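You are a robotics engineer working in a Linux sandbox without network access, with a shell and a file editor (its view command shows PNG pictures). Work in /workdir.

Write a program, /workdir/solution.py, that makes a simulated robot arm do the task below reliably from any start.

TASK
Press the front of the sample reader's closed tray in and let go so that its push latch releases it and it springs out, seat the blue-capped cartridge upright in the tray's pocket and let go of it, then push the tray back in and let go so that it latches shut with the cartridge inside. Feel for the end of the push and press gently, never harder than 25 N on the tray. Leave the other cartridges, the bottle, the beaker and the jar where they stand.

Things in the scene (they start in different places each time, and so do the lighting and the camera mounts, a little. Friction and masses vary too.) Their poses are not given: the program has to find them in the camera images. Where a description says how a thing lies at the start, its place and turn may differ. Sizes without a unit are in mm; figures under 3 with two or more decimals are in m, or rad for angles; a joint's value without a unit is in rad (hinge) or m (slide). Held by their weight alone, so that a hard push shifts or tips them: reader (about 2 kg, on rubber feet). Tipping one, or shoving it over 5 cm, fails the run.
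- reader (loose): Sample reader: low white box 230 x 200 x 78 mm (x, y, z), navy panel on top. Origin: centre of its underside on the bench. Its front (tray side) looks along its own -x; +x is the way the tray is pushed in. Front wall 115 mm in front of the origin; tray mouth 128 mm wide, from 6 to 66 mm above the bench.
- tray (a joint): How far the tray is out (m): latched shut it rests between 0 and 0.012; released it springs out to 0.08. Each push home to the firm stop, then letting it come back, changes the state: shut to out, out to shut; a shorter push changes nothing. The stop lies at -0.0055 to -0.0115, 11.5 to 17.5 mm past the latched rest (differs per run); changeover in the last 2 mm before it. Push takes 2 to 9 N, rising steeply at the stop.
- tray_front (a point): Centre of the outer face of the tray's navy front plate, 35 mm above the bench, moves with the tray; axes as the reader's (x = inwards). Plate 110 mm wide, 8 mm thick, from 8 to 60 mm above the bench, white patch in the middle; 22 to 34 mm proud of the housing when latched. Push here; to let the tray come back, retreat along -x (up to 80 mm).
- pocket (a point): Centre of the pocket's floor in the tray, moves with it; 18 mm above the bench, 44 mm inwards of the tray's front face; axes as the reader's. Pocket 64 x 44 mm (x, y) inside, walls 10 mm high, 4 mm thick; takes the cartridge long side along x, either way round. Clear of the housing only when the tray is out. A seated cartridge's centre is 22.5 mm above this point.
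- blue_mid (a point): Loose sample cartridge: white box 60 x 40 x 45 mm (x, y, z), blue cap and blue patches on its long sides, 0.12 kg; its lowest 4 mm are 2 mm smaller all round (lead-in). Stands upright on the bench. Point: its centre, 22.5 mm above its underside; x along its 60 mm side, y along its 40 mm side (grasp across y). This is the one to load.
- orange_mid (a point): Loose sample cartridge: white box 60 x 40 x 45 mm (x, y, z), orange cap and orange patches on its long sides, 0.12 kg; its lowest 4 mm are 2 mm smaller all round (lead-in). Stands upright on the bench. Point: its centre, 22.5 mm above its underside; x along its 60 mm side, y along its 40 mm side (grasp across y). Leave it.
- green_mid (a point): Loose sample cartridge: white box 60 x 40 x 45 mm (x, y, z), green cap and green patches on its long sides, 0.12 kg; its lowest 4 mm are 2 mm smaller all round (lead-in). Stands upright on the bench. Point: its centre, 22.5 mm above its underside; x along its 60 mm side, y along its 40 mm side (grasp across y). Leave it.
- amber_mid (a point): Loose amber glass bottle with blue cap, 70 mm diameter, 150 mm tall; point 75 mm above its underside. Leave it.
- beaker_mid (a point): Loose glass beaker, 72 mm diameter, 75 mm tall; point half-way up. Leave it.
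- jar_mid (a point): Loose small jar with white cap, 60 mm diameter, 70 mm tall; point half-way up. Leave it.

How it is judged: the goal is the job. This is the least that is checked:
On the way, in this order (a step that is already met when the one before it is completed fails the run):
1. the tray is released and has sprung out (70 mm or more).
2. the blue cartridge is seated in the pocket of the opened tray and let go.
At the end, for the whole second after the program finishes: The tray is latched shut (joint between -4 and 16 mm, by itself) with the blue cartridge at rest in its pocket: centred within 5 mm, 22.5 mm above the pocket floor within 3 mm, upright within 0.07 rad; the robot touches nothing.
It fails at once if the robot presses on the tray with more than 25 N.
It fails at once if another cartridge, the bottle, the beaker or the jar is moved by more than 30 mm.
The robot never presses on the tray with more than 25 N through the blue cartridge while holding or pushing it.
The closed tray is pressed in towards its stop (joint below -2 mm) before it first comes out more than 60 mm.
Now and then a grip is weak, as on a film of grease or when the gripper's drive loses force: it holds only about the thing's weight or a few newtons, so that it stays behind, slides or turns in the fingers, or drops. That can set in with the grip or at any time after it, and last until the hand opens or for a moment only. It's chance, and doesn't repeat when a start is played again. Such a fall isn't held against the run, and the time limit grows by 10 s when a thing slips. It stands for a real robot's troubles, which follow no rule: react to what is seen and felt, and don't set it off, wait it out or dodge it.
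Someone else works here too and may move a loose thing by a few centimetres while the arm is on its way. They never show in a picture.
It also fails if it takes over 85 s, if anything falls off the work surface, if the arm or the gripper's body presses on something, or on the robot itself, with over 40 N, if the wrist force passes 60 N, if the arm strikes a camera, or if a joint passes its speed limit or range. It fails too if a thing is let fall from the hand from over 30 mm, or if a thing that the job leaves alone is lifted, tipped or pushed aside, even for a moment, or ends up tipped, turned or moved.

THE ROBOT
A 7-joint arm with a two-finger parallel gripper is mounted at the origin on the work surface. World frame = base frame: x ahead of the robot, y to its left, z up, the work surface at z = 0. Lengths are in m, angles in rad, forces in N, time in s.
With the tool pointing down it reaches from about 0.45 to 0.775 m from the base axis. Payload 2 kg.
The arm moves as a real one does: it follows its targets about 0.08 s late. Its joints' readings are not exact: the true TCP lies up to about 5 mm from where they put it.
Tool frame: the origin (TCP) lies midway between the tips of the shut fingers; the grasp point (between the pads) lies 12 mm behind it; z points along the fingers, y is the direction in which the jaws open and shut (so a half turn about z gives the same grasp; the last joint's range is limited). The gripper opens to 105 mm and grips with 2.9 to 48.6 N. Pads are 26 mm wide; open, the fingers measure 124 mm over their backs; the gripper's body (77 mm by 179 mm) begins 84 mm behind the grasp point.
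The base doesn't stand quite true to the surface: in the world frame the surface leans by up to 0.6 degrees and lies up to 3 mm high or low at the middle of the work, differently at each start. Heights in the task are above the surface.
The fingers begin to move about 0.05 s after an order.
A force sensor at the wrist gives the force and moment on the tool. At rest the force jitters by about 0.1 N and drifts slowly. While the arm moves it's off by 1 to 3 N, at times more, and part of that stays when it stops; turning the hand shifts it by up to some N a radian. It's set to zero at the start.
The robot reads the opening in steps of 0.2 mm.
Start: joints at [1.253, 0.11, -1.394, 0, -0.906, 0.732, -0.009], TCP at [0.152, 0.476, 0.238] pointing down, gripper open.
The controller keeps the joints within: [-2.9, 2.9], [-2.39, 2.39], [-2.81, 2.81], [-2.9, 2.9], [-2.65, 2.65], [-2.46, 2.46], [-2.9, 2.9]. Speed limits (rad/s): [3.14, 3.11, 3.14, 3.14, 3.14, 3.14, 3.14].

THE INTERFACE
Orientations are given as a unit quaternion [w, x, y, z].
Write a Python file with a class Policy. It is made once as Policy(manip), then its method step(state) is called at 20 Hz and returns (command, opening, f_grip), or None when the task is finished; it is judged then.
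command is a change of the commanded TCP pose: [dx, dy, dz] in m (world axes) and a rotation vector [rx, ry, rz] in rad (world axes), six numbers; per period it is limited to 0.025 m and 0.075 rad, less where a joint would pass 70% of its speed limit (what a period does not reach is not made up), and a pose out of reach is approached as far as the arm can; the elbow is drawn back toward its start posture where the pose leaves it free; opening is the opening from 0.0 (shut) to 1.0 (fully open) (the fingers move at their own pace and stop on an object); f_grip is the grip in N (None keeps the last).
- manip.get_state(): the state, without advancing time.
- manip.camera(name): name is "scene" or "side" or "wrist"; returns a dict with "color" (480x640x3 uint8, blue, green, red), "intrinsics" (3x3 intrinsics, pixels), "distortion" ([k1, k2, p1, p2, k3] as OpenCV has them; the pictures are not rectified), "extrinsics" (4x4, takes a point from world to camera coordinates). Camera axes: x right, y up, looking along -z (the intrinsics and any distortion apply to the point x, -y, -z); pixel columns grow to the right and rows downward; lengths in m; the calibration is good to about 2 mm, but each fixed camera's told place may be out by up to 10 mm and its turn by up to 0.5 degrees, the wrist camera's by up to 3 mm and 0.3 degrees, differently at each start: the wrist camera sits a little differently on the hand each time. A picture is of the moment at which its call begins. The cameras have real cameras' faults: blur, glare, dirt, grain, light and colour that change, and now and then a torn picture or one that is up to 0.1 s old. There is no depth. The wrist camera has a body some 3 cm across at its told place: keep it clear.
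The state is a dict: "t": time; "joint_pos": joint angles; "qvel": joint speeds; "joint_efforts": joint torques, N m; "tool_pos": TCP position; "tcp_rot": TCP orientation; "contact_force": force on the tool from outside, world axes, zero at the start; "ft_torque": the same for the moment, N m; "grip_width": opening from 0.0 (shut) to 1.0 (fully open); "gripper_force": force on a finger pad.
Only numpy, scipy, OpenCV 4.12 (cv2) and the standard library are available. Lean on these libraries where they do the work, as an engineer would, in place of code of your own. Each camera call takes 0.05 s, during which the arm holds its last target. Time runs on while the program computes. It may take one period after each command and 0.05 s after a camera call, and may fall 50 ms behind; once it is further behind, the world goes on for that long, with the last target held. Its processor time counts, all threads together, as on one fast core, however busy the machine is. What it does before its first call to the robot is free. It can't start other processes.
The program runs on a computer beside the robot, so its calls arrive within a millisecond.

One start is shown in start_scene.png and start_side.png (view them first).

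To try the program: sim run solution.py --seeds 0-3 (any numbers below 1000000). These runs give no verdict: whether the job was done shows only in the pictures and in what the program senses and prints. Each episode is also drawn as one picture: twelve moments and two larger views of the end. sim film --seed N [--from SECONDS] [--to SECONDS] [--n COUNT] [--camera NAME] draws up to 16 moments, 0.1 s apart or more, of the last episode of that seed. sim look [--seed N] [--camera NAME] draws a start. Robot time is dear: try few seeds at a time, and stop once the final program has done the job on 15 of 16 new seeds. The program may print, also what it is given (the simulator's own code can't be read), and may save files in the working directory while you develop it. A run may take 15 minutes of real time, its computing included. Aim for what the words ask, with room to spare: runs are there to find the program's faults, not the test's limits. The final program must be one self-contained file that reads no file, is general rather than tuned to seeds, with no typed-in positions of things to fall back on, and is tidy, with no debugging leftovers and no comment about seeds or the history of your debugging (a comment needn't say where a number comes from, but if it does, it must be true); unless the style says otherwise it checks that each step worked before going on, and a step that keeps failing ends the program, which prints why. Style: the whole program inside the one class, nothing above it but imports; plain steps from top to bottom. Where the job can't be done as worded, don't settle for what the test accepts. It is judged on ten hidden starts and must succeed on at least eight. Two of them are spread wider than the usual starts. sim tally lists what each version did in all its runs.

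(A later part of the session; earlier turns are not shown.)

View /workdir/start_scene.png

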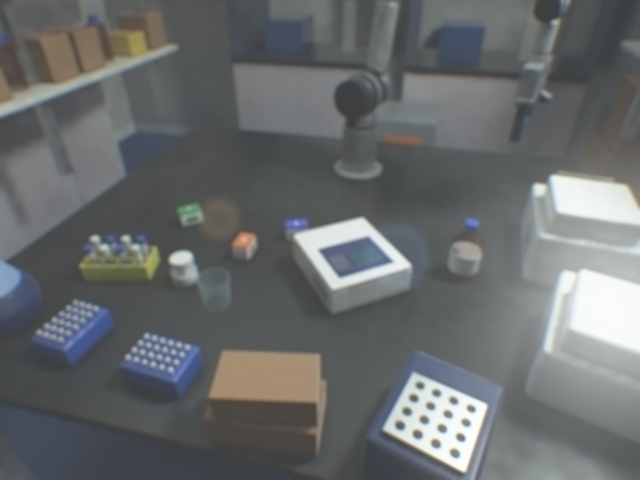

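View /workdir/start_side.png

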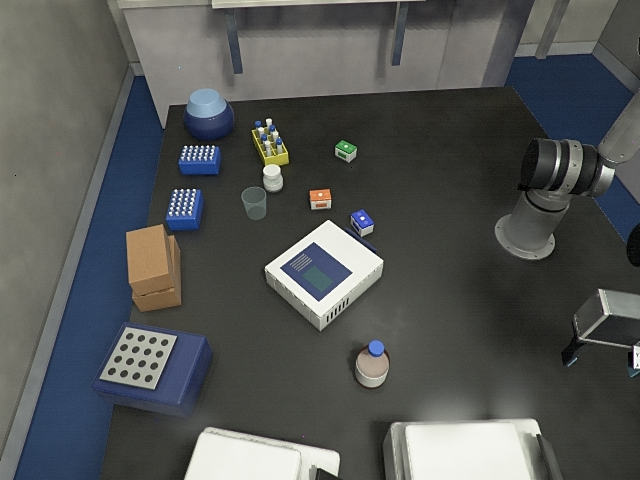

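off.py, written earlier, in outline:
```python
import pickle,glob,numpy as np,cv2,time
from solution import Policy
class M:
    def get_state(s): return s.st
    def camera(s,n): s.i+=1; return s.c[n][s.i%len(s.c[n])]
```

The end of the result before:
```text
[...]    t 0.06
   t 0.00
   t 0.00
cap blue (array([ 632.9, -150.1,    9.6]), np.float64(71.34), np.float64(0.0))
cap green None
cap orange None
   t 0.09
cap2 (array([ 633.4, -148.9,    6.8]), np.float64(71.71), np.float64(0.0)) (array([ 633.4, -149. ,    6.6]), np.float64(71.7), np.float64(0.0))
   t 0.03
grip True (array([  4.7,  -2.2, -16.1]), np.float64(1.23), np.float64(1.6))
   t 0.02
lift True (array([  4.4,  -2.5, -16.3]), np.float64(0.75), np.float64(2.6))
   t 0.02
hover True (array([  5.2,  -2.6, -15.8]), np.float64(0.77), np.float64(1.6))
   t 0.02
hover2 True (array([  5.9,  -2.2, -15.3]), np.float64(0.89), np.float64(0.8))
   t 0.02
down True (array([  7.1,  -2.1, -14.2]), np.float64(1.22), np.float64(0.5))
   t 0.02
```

```bash
cd /workdir; cat > z.py <<'E'
from off import *
rows=[]
for f in sorted(glob.glob('d/p2_*')):
    L,S=pickle.load(open(f,'rb')); D={t:cs[0]['color'] for t,n,s,cs in S if n=='wrist'}
    rows.append(np.hstack([D['cap'][30:230,310:450],D['lift'][215:415,290:450],D['hover2'][215:415,290:450],D['lo'][100:300,230:400]]))
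    m=M();m.i=0;m.st=S[0][2];P=Policy(m)
    for t,n,s,cs in S:
      if t=='cap' :
        m.c={n:cs};m.st=P.state=s;sh=P.picture(n);P.reader=P.frame(0,0,.002,0);q=P.find_cartridge(sh,'blue');q[2,3]=.002
        v=P.plan_view(sh,'blue',q@P.frame(0,0,.045,0),(.04,.03),.0005)
        print(v[28:42].mean(0)[8:32],v[28:42].mean(0)[-32:-8],v[:,50:110].mean(1)[8:32],v[:,50:110].mean(1)[-32:-8],sep='\n')
cv2.imwrite('m.png',cv2.resize(np.vstack(rows),None,fx=3,fy=3,interpolation=cv2.INTER_CUBIC))
E
python3 z.py
```

View /workdir/m.png

```text
[ 1.7  0.4  0.3  1.1  1.6  0.9  0.5  4.   9.8 23.2 38.9 56.1 72.3 83.2 91.  96.2 97.4 97.8 96.4 96.3 96.8 96.4 96.6 96. ]
[94.1 94.  94.3 95.1 94.5 94.1 93.9 93.7 92.8 90.2 83.6 71.9 58.5 43.3 27.8 12.7  5.   2.8  3.2  2.8  1.3  0.9  2.   1.4]
[ 1.6  0.7  0.6  1.1  0.6  2.   6.3 17.3 33.5 49.6 62.4 73.3 81.3 88.2 92.6 93.9 94.  93.8 93.7 94.1 94.2 94.3 94.1 94.4]
[ 99.8 100.  100.2 100.6 100.3 100.4  99.5  94.   84.2  76.   67.   55.3  42.8  33.2  28.7  22.2  16.4  12.2   7.1   3.2   2.8   2.3   2.3   1.7]
[-2.7 -2.8 -2.9 -3.  -3.2 -3.6 -3.4 -2.   2.9 14.7 29.5 48.2 65.1 77.  85.8 90.  88.7 87.2 86.4 86.5 86.6 86.8 87.2 87.1]
[101.2 100.9 101.3 101.4 101.5 101.5 101.5 101.2  98.9  93.7  84.   71.3  56.   39.6  23.1   9.1   0.4  -2.5  -2.5  -2.2  -2.2  -2.2  -2.1  -2.1]
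[-2.4 -2.5 -2.4 -2.6 -2.8 -1.3  4.  16.7 35.7 52.8 68.  81.4 91.2 96.4 97.3 97.3 97.3 97.3 97.4 97.6 97.7 97.7 97.9 97.8]
[93.7 93.4 93.1 93.1 93.  91.8 89.  83.6 76.8 68.2 56.9 44.2 32.4 23.4 14.7  7.6  1.7 -2.3 -1.1 -0.5 -0.8 -0.7 -0.6 -0.9]
```

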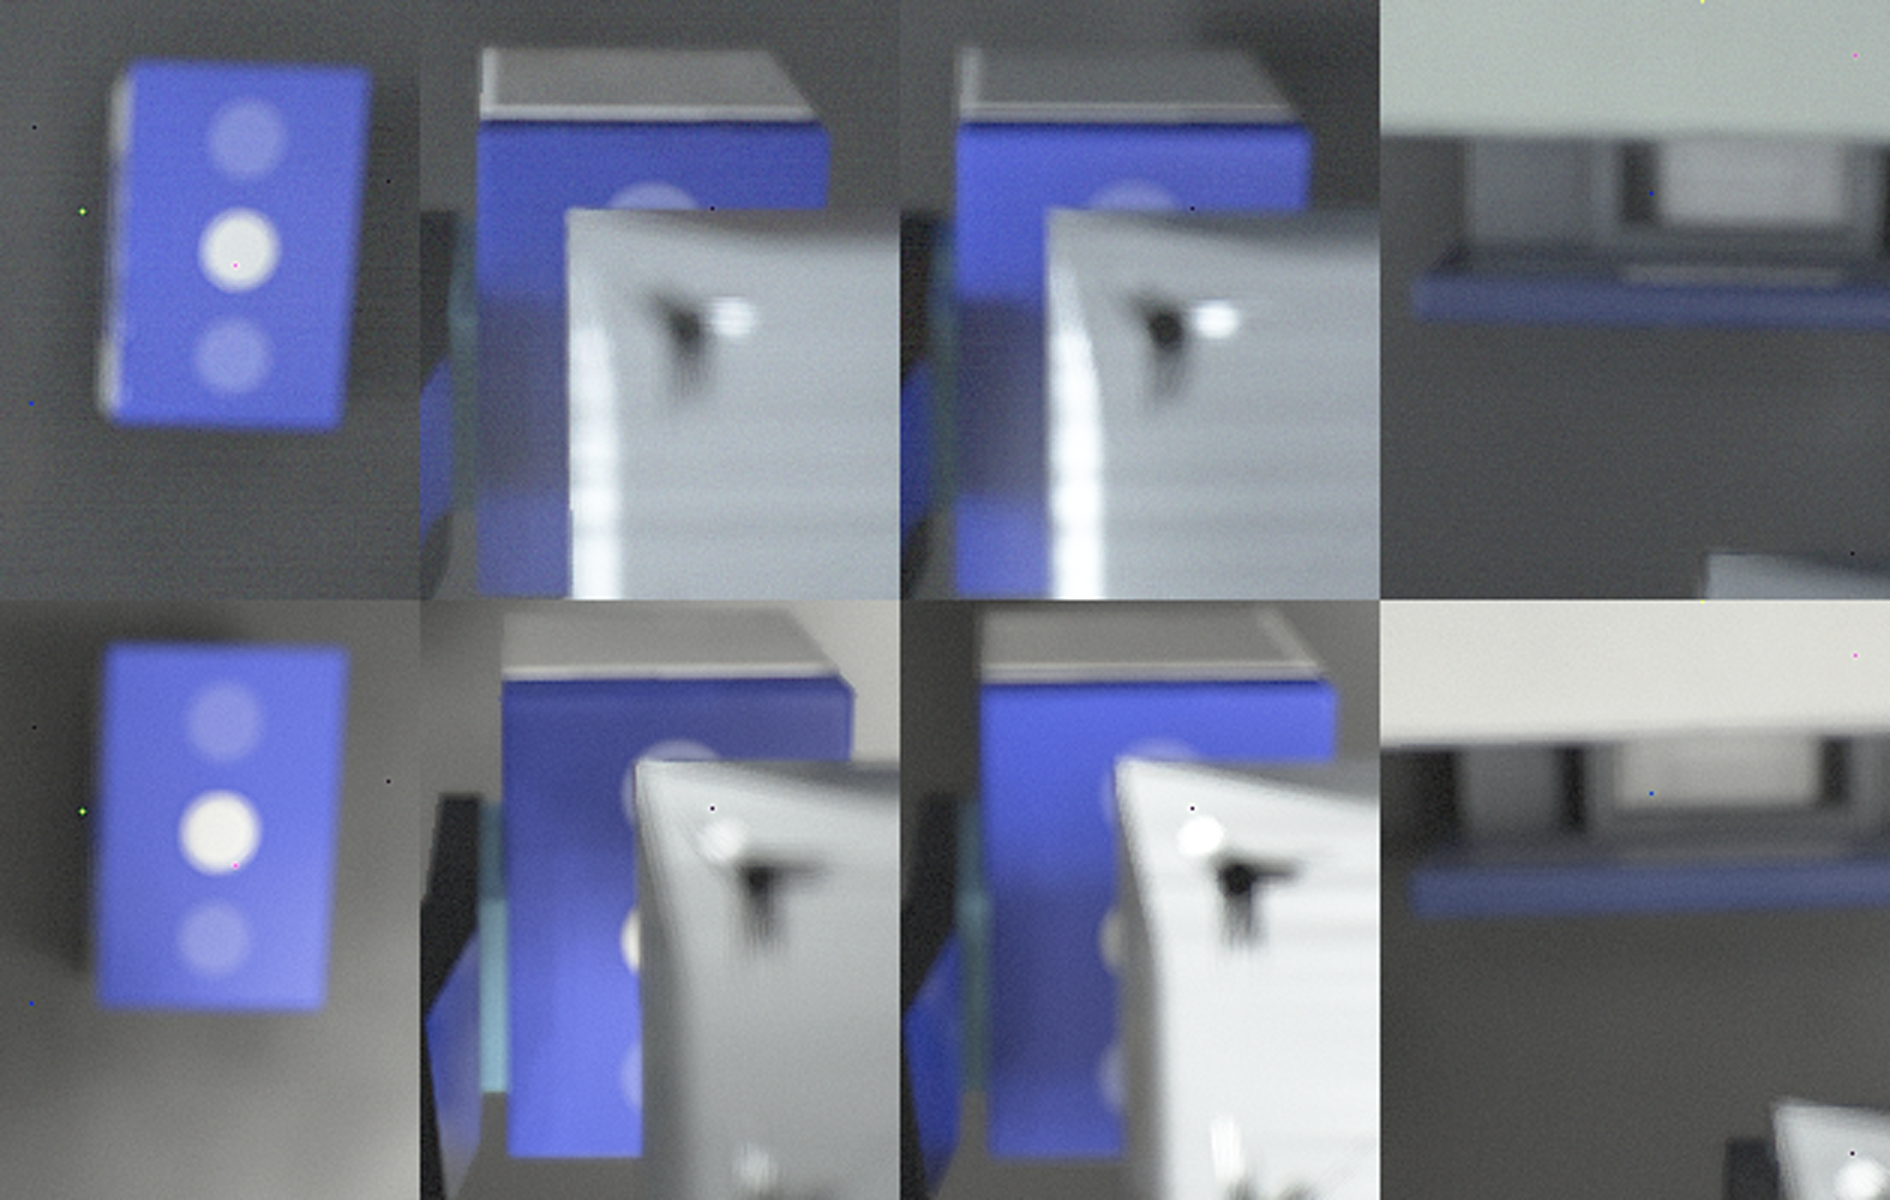

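```bash
cd /workdir; cat > z.py <<'E'
from off import *
class Q(Policy):
    gam=1
    def channel(s,shot,colour): return (255*(shot['image']/255)**s.gam)@np.float32(s.COLOURS[colour])
def width(P,sh,col,pose,z,axis,h,other,oh):
    # edge positions along axis
    fr=pose@P.frame(other if axis else 0,0 if axis else other,z,0); st=.0002
    half=(oh,h+.01) if axis else (h+.01,oh)
    v=P.plan_view(sh,col,fr,half,st).mean(axis)
    out=[]
    for w in (v[:100],v[::-1][:100]):
        lo,hi=np.median(w[15:28]),np.median(w[72:85]); out.append(h*1e3+10-(28+((hi-w[28:72])/(hi-lo)).sum()-.5)*.2)
    return np.round(out,2).tolist()
for f in sorted(glob.glob('d/p2_*')):
  L,S=pickle.load(open(f,'rb'))
  for g in (1,2.2):
    m=M(); m.i=0; m.st=S[0][2]; m.c={n:c for t,n,s,c in S[:2]}
    P=Q(m); P.find_things_roughly(); P.gam=g; print('gamma',g)
    for tag,n,s,cs in S[2:]:
        if n!='wrist': continue
        m.c={n:cs}; m.st=P.state=s; sh=P.picture(n)
        if tag in('hi','lo'):
            ok=P.update_reader(sh); print(tag,ok,show(P,P.reader),P.measure_travel(sh))
            if tag=='hi': print('  panel y',width(P,sh,'white',P.reader,.078,1,.068,-.01,.01))
        if tag in('corr','cap'):
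            for c in('blue','green','orange'):
                q=P.find_cartridge(sh,c)
                if q is not None: print(tag,c,show(P,q),width(P,sh,c,q,.045,0,.03,0.013,.003),width(P,sh,c,q,.045,1,.02,0,.02))
                if c=='blue' and q is not None: P.blue=P.frame(*q[:3,3],P.yaw(P.hand()))
        if tag=='cap2': P.blue=P.fit_cap(sh,'blue',P.blue,(1,1,.001,.001,.001,1));print(tag,show(P,P.blue),show(P,P.fit_cap(sh,'blue',P.blue,(1,1,.01,.001,.001,1))))
        if tag=='grip': h0=np.linalg.inv(P.hand())@P.blue; print('h0',show(P,h0)); h0=P.frame(*h0[:3,3],0)
        if tag in('grip','lift','hover','hover2','down'):
            c=np.array([[.03,-.02],[.03,.02],[-.03,.02],[-.03,-.02],[.03,-.02]])
            p,seen=P.fit_outline(sh,'blue',P.hand()@h0,c,.045,(.01,.003,.01,.002,.1,.01),(.008,.003,.002))
            print(tag,show(P,np.linalg.inv(P.hand())@p),seen*1e3,width(P,sh,'blue',P.hand()@h0,.045,0,.03,.015,.002),width(P,sh,'blue',P.hand()@h0,.045,1,.02,.026,.002))
E
python3 z.py | sed 's/np.float64//g;s/array//g'
```

```text
gamma 1
hi True (([683.2, 112.6,   2.1]), (55.95), (0.0)) 0.010000000000000009
  panel y [71.01000213623047, 69.77999877929688]
corr green (([ 620.4, -204.2,   10.1]), (159.46), (0.0)) [29.600000381469727, 30.579999923706055] [19.93000030517578, 19.420000076293945]
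lo True (([684.6, 111.7,   1.6]), (55.8), (0.0)) 0.010000000000000009
cap blue (([ 443.6, -312. ,    9.4]), (34.15), (0.0)) [29.889999389648438, 29.709999084472656] [19.700000762939453, 20.690000534057617]
cap orange (([ 519.8, -392.8,    8.8]), (-156.54), (0.0)) [32.40999984741211, 29.899999618530273] [17.889999389648438, 21.81999969482422]
cap2 (([ 444.9, -310.8,    9.3]), (34.16), (0.0)) (([ 444.9, -310.8,    9.4]), (34.19), (0.0))
h0 (([  2.7,  -0.9, -10.9]), (-1.82), (0.1))
grip (([  2.5,   1.1, -12.8]), (0.23), (0.3)) [34. 32.  8.  8.] [29.190000534057617, 30.329999923706055] [17.350000381469727, 21.959999084472656]
lift (([  0.7,   1. , -14.4]), (-0.18), (1.6)) [34. 42.  8.  8.] [28.829999923706055, 30.43000030517578] [17.15999984741211, 21.719999313354492]
hover (([  0.6,   1.1, -14.4]), (-0.2), (1.5)) [34. 30.  8.  8.] [28.979999542236328, 30.270000457763672] [17.149999618530273, 21.850000381469727]
hover2 (([  1.3,   1.2, -13.7]), (-0.22), (1.0)) [34. 30.  8.  8.] [29.110000610351562, 30.299999237060547] [17.200000762939453, 21.920000076293945]
down (([  3.5,   1.4, -12.1]), (0.06), (0.9)) [34. 30.  8.  8.] [29.09000015258789, 30.440000534057617] [17.31999969482422, 22.18000030517578]
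gamma 2.2
hi True (([683.2, 112.8,  -0.3]), (55.97), (0.0)) 0.010000000000000009
  panel y [71.66999816894531, 70.30000305175781]
corr green (([ 621. , -205.9,    3.7]), (159.77), (0.0)) [30.31999969482422, 30.440000534057617] [19.940000534057617, 19.65999984741211]
lo True (([684.6, 112.1,   0.9]), (55.84), (0.0)) 0.010000000000000009
cap blue (([ 443.8, -312.1,    4.9]), (34.12), (0.0)) [30.1200008392334, 29.790000915527344] [20.030000686645508, 20.40999984741211]
cap orange (([ 521.4, -394.4,    4.1]), (-156.31), (0.0)) [32.13999938964844, 30.1299991607666] [17.309999465942383, 21.84000015258789]
cap2 (([ 444.1, -311.8,    5.3]), (34.34), (0.0)) (([ 444.1, -311.8,    5.4]), (34.4), (0.0))
h0 (([  1.6,  -1.2, -14.9]), (-1.64), (0.1))
grip (([  0.6,   0.9, -15.3]), (0.05), (0.5)) [34. 30. 10.  8.] [30.700000762939453, 29.969999313354492] [17.700000762939453, 22.149999618530273]
lift (([  0.4,   1. , -15.4]), (-0.23), (0.7)) [34. 32.  8.  8.] [30.3799991607666, 30.139999389648438] [17.709999084472656, 22.139999389648438]
hover (([  0.1,   1. , -15.9]), (-0.4), (0.5)) [34. 30. 10.  6.] [30.65999984741211, 29.829999923706055] [17.56999969482422, 22.299999237060547]
hover2 (([  0.2,   1.1, -15.8]), (-0.32), (0.5)) [34. 30. 10.  8.] [30.799999237060547, 29.81999969482422] [17.579999923706055, 22.350000381469727]
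down (([  0.8,   1.1, -15.6]), (-0.08), (0.2)) [34. 30. 10.  8.] [30.690000534057617, 29.969999313354492] [17.520000457763672, 22.399999618530273]
gamma 1
hi True (([591.8, 176.9,   4.3]), (37.62), (0.0)) 0.007500000000000007
  panel y [70.68000030517578, 70.4800033569336]
lo True (([592.7, 176.7,   3.2]), (37.73), (0.0)) 0.007000000000000006
cap blue (([ 633. , -150.1,    9.6]), (71.33), (0.0)) [29.520000457763672, 29.600000381469727] [19.950000762939453, 20.190000534057617]
cap2 (([ 633.4, -148.9,    6.8]), (71.69), (0.0)) (([ 633.4, -149. ,    6.6]), (71.68), (0.0))
h0 (([  6.1,   3.2, -13.4]), (-0.29), (0.1))
grip (([  4.8,  -2.2, -16.1]), (1.25), (1.5)) [34. 54. 14.  8.] [28.709999084472656, 31.020000457763672] [23.639999389648438, 16.040000915527344]
lift (([  4.4,  -2.5, -16.3]), (0.76), (2.6)) [34. 54. 14.  8.] [28.440000534057617, 31.360000610351562] [24.049999237060547, 15.720000267028809]
hover (([  5.3,  -2.6, -15.8]), (0.76), (1.6)) [34. 54. 14.  8.] [28.559999465942383, 30.93000030517578] [24.40999984741211, 15.699999809265137]
hover2 (([26.4,  5.6,  8.6]), (0.41), (14.0)) [30. 20. 14.  6.] [28.68000030517578, 30.809999465942383] [24.170000076293945, 15.779999732971191]
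down (([27.5,  5.8,  9.9]), (0.48), (14.9)) [30. 22. 14.  6.] [28.670000076293945, 30.700000762939453] [24.100000381469727, 15.960000038146973]
gamma 2.2
hi True (([592.2, 176.7,   1.7]), (37.57), (0.0)) 0.007500000000000007
  panel y [71.08999633789062, 71.41999816894531]
lo True (([593.2, 176.7,   2.4]), (37.64), (0.0)) 0.007500000000000007
cap blue (([ 633.7, -150.4,    3.8]), (71.31), (0.0)) [29.760000228881836, 29.940000534057617] [20.06999969482422, 19.959999084472656]
cap2 (([ 633.8, -149.8,    4.4]), (71.41), (0.0)) (([ 633.8, -149.8,    4.4]), (71.37), (0.0))
h0 (([  5.4,   2.6, -15.8]), (-0.57), (0.1))
grip (([  5. ,  -2.4, -16.1]), (1.02), (1.7)) [34. 54. 14.  8.] [29.68000030517578, 31.280000686645508] [24.209999084472656, 16.1299991607666]
lift (([  4.5,  -2.5, -16.1]), (0.73), (2.9)) [34. 54. 14.  8.] [29.6299991607666, 31.5] [24.610000610351562, 15.739999771118164]
hover (([  4.9,  -2.7, -17.2]), (0.59), (0.3)) [34. 30. 14.  8.] [30.270000457763672, 30.690000534057617] [24.579999923706055, 15.699999809265137]
hover2 (([26. ,  5.5,  7.5]), (0.41), (14.5)) [30. 20. 14.  6.] [30.190000534057617, 30.440000534057617] [24.239999771118164, 15.8100004196167]
down (([  5.1,  -2.5, -17. ]), (0.81), (0.4)) [34. 26. 14.  8.] [30.1200008392334, 30.469999313354492] [24.110000610351562, 15.960000038146973]
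```

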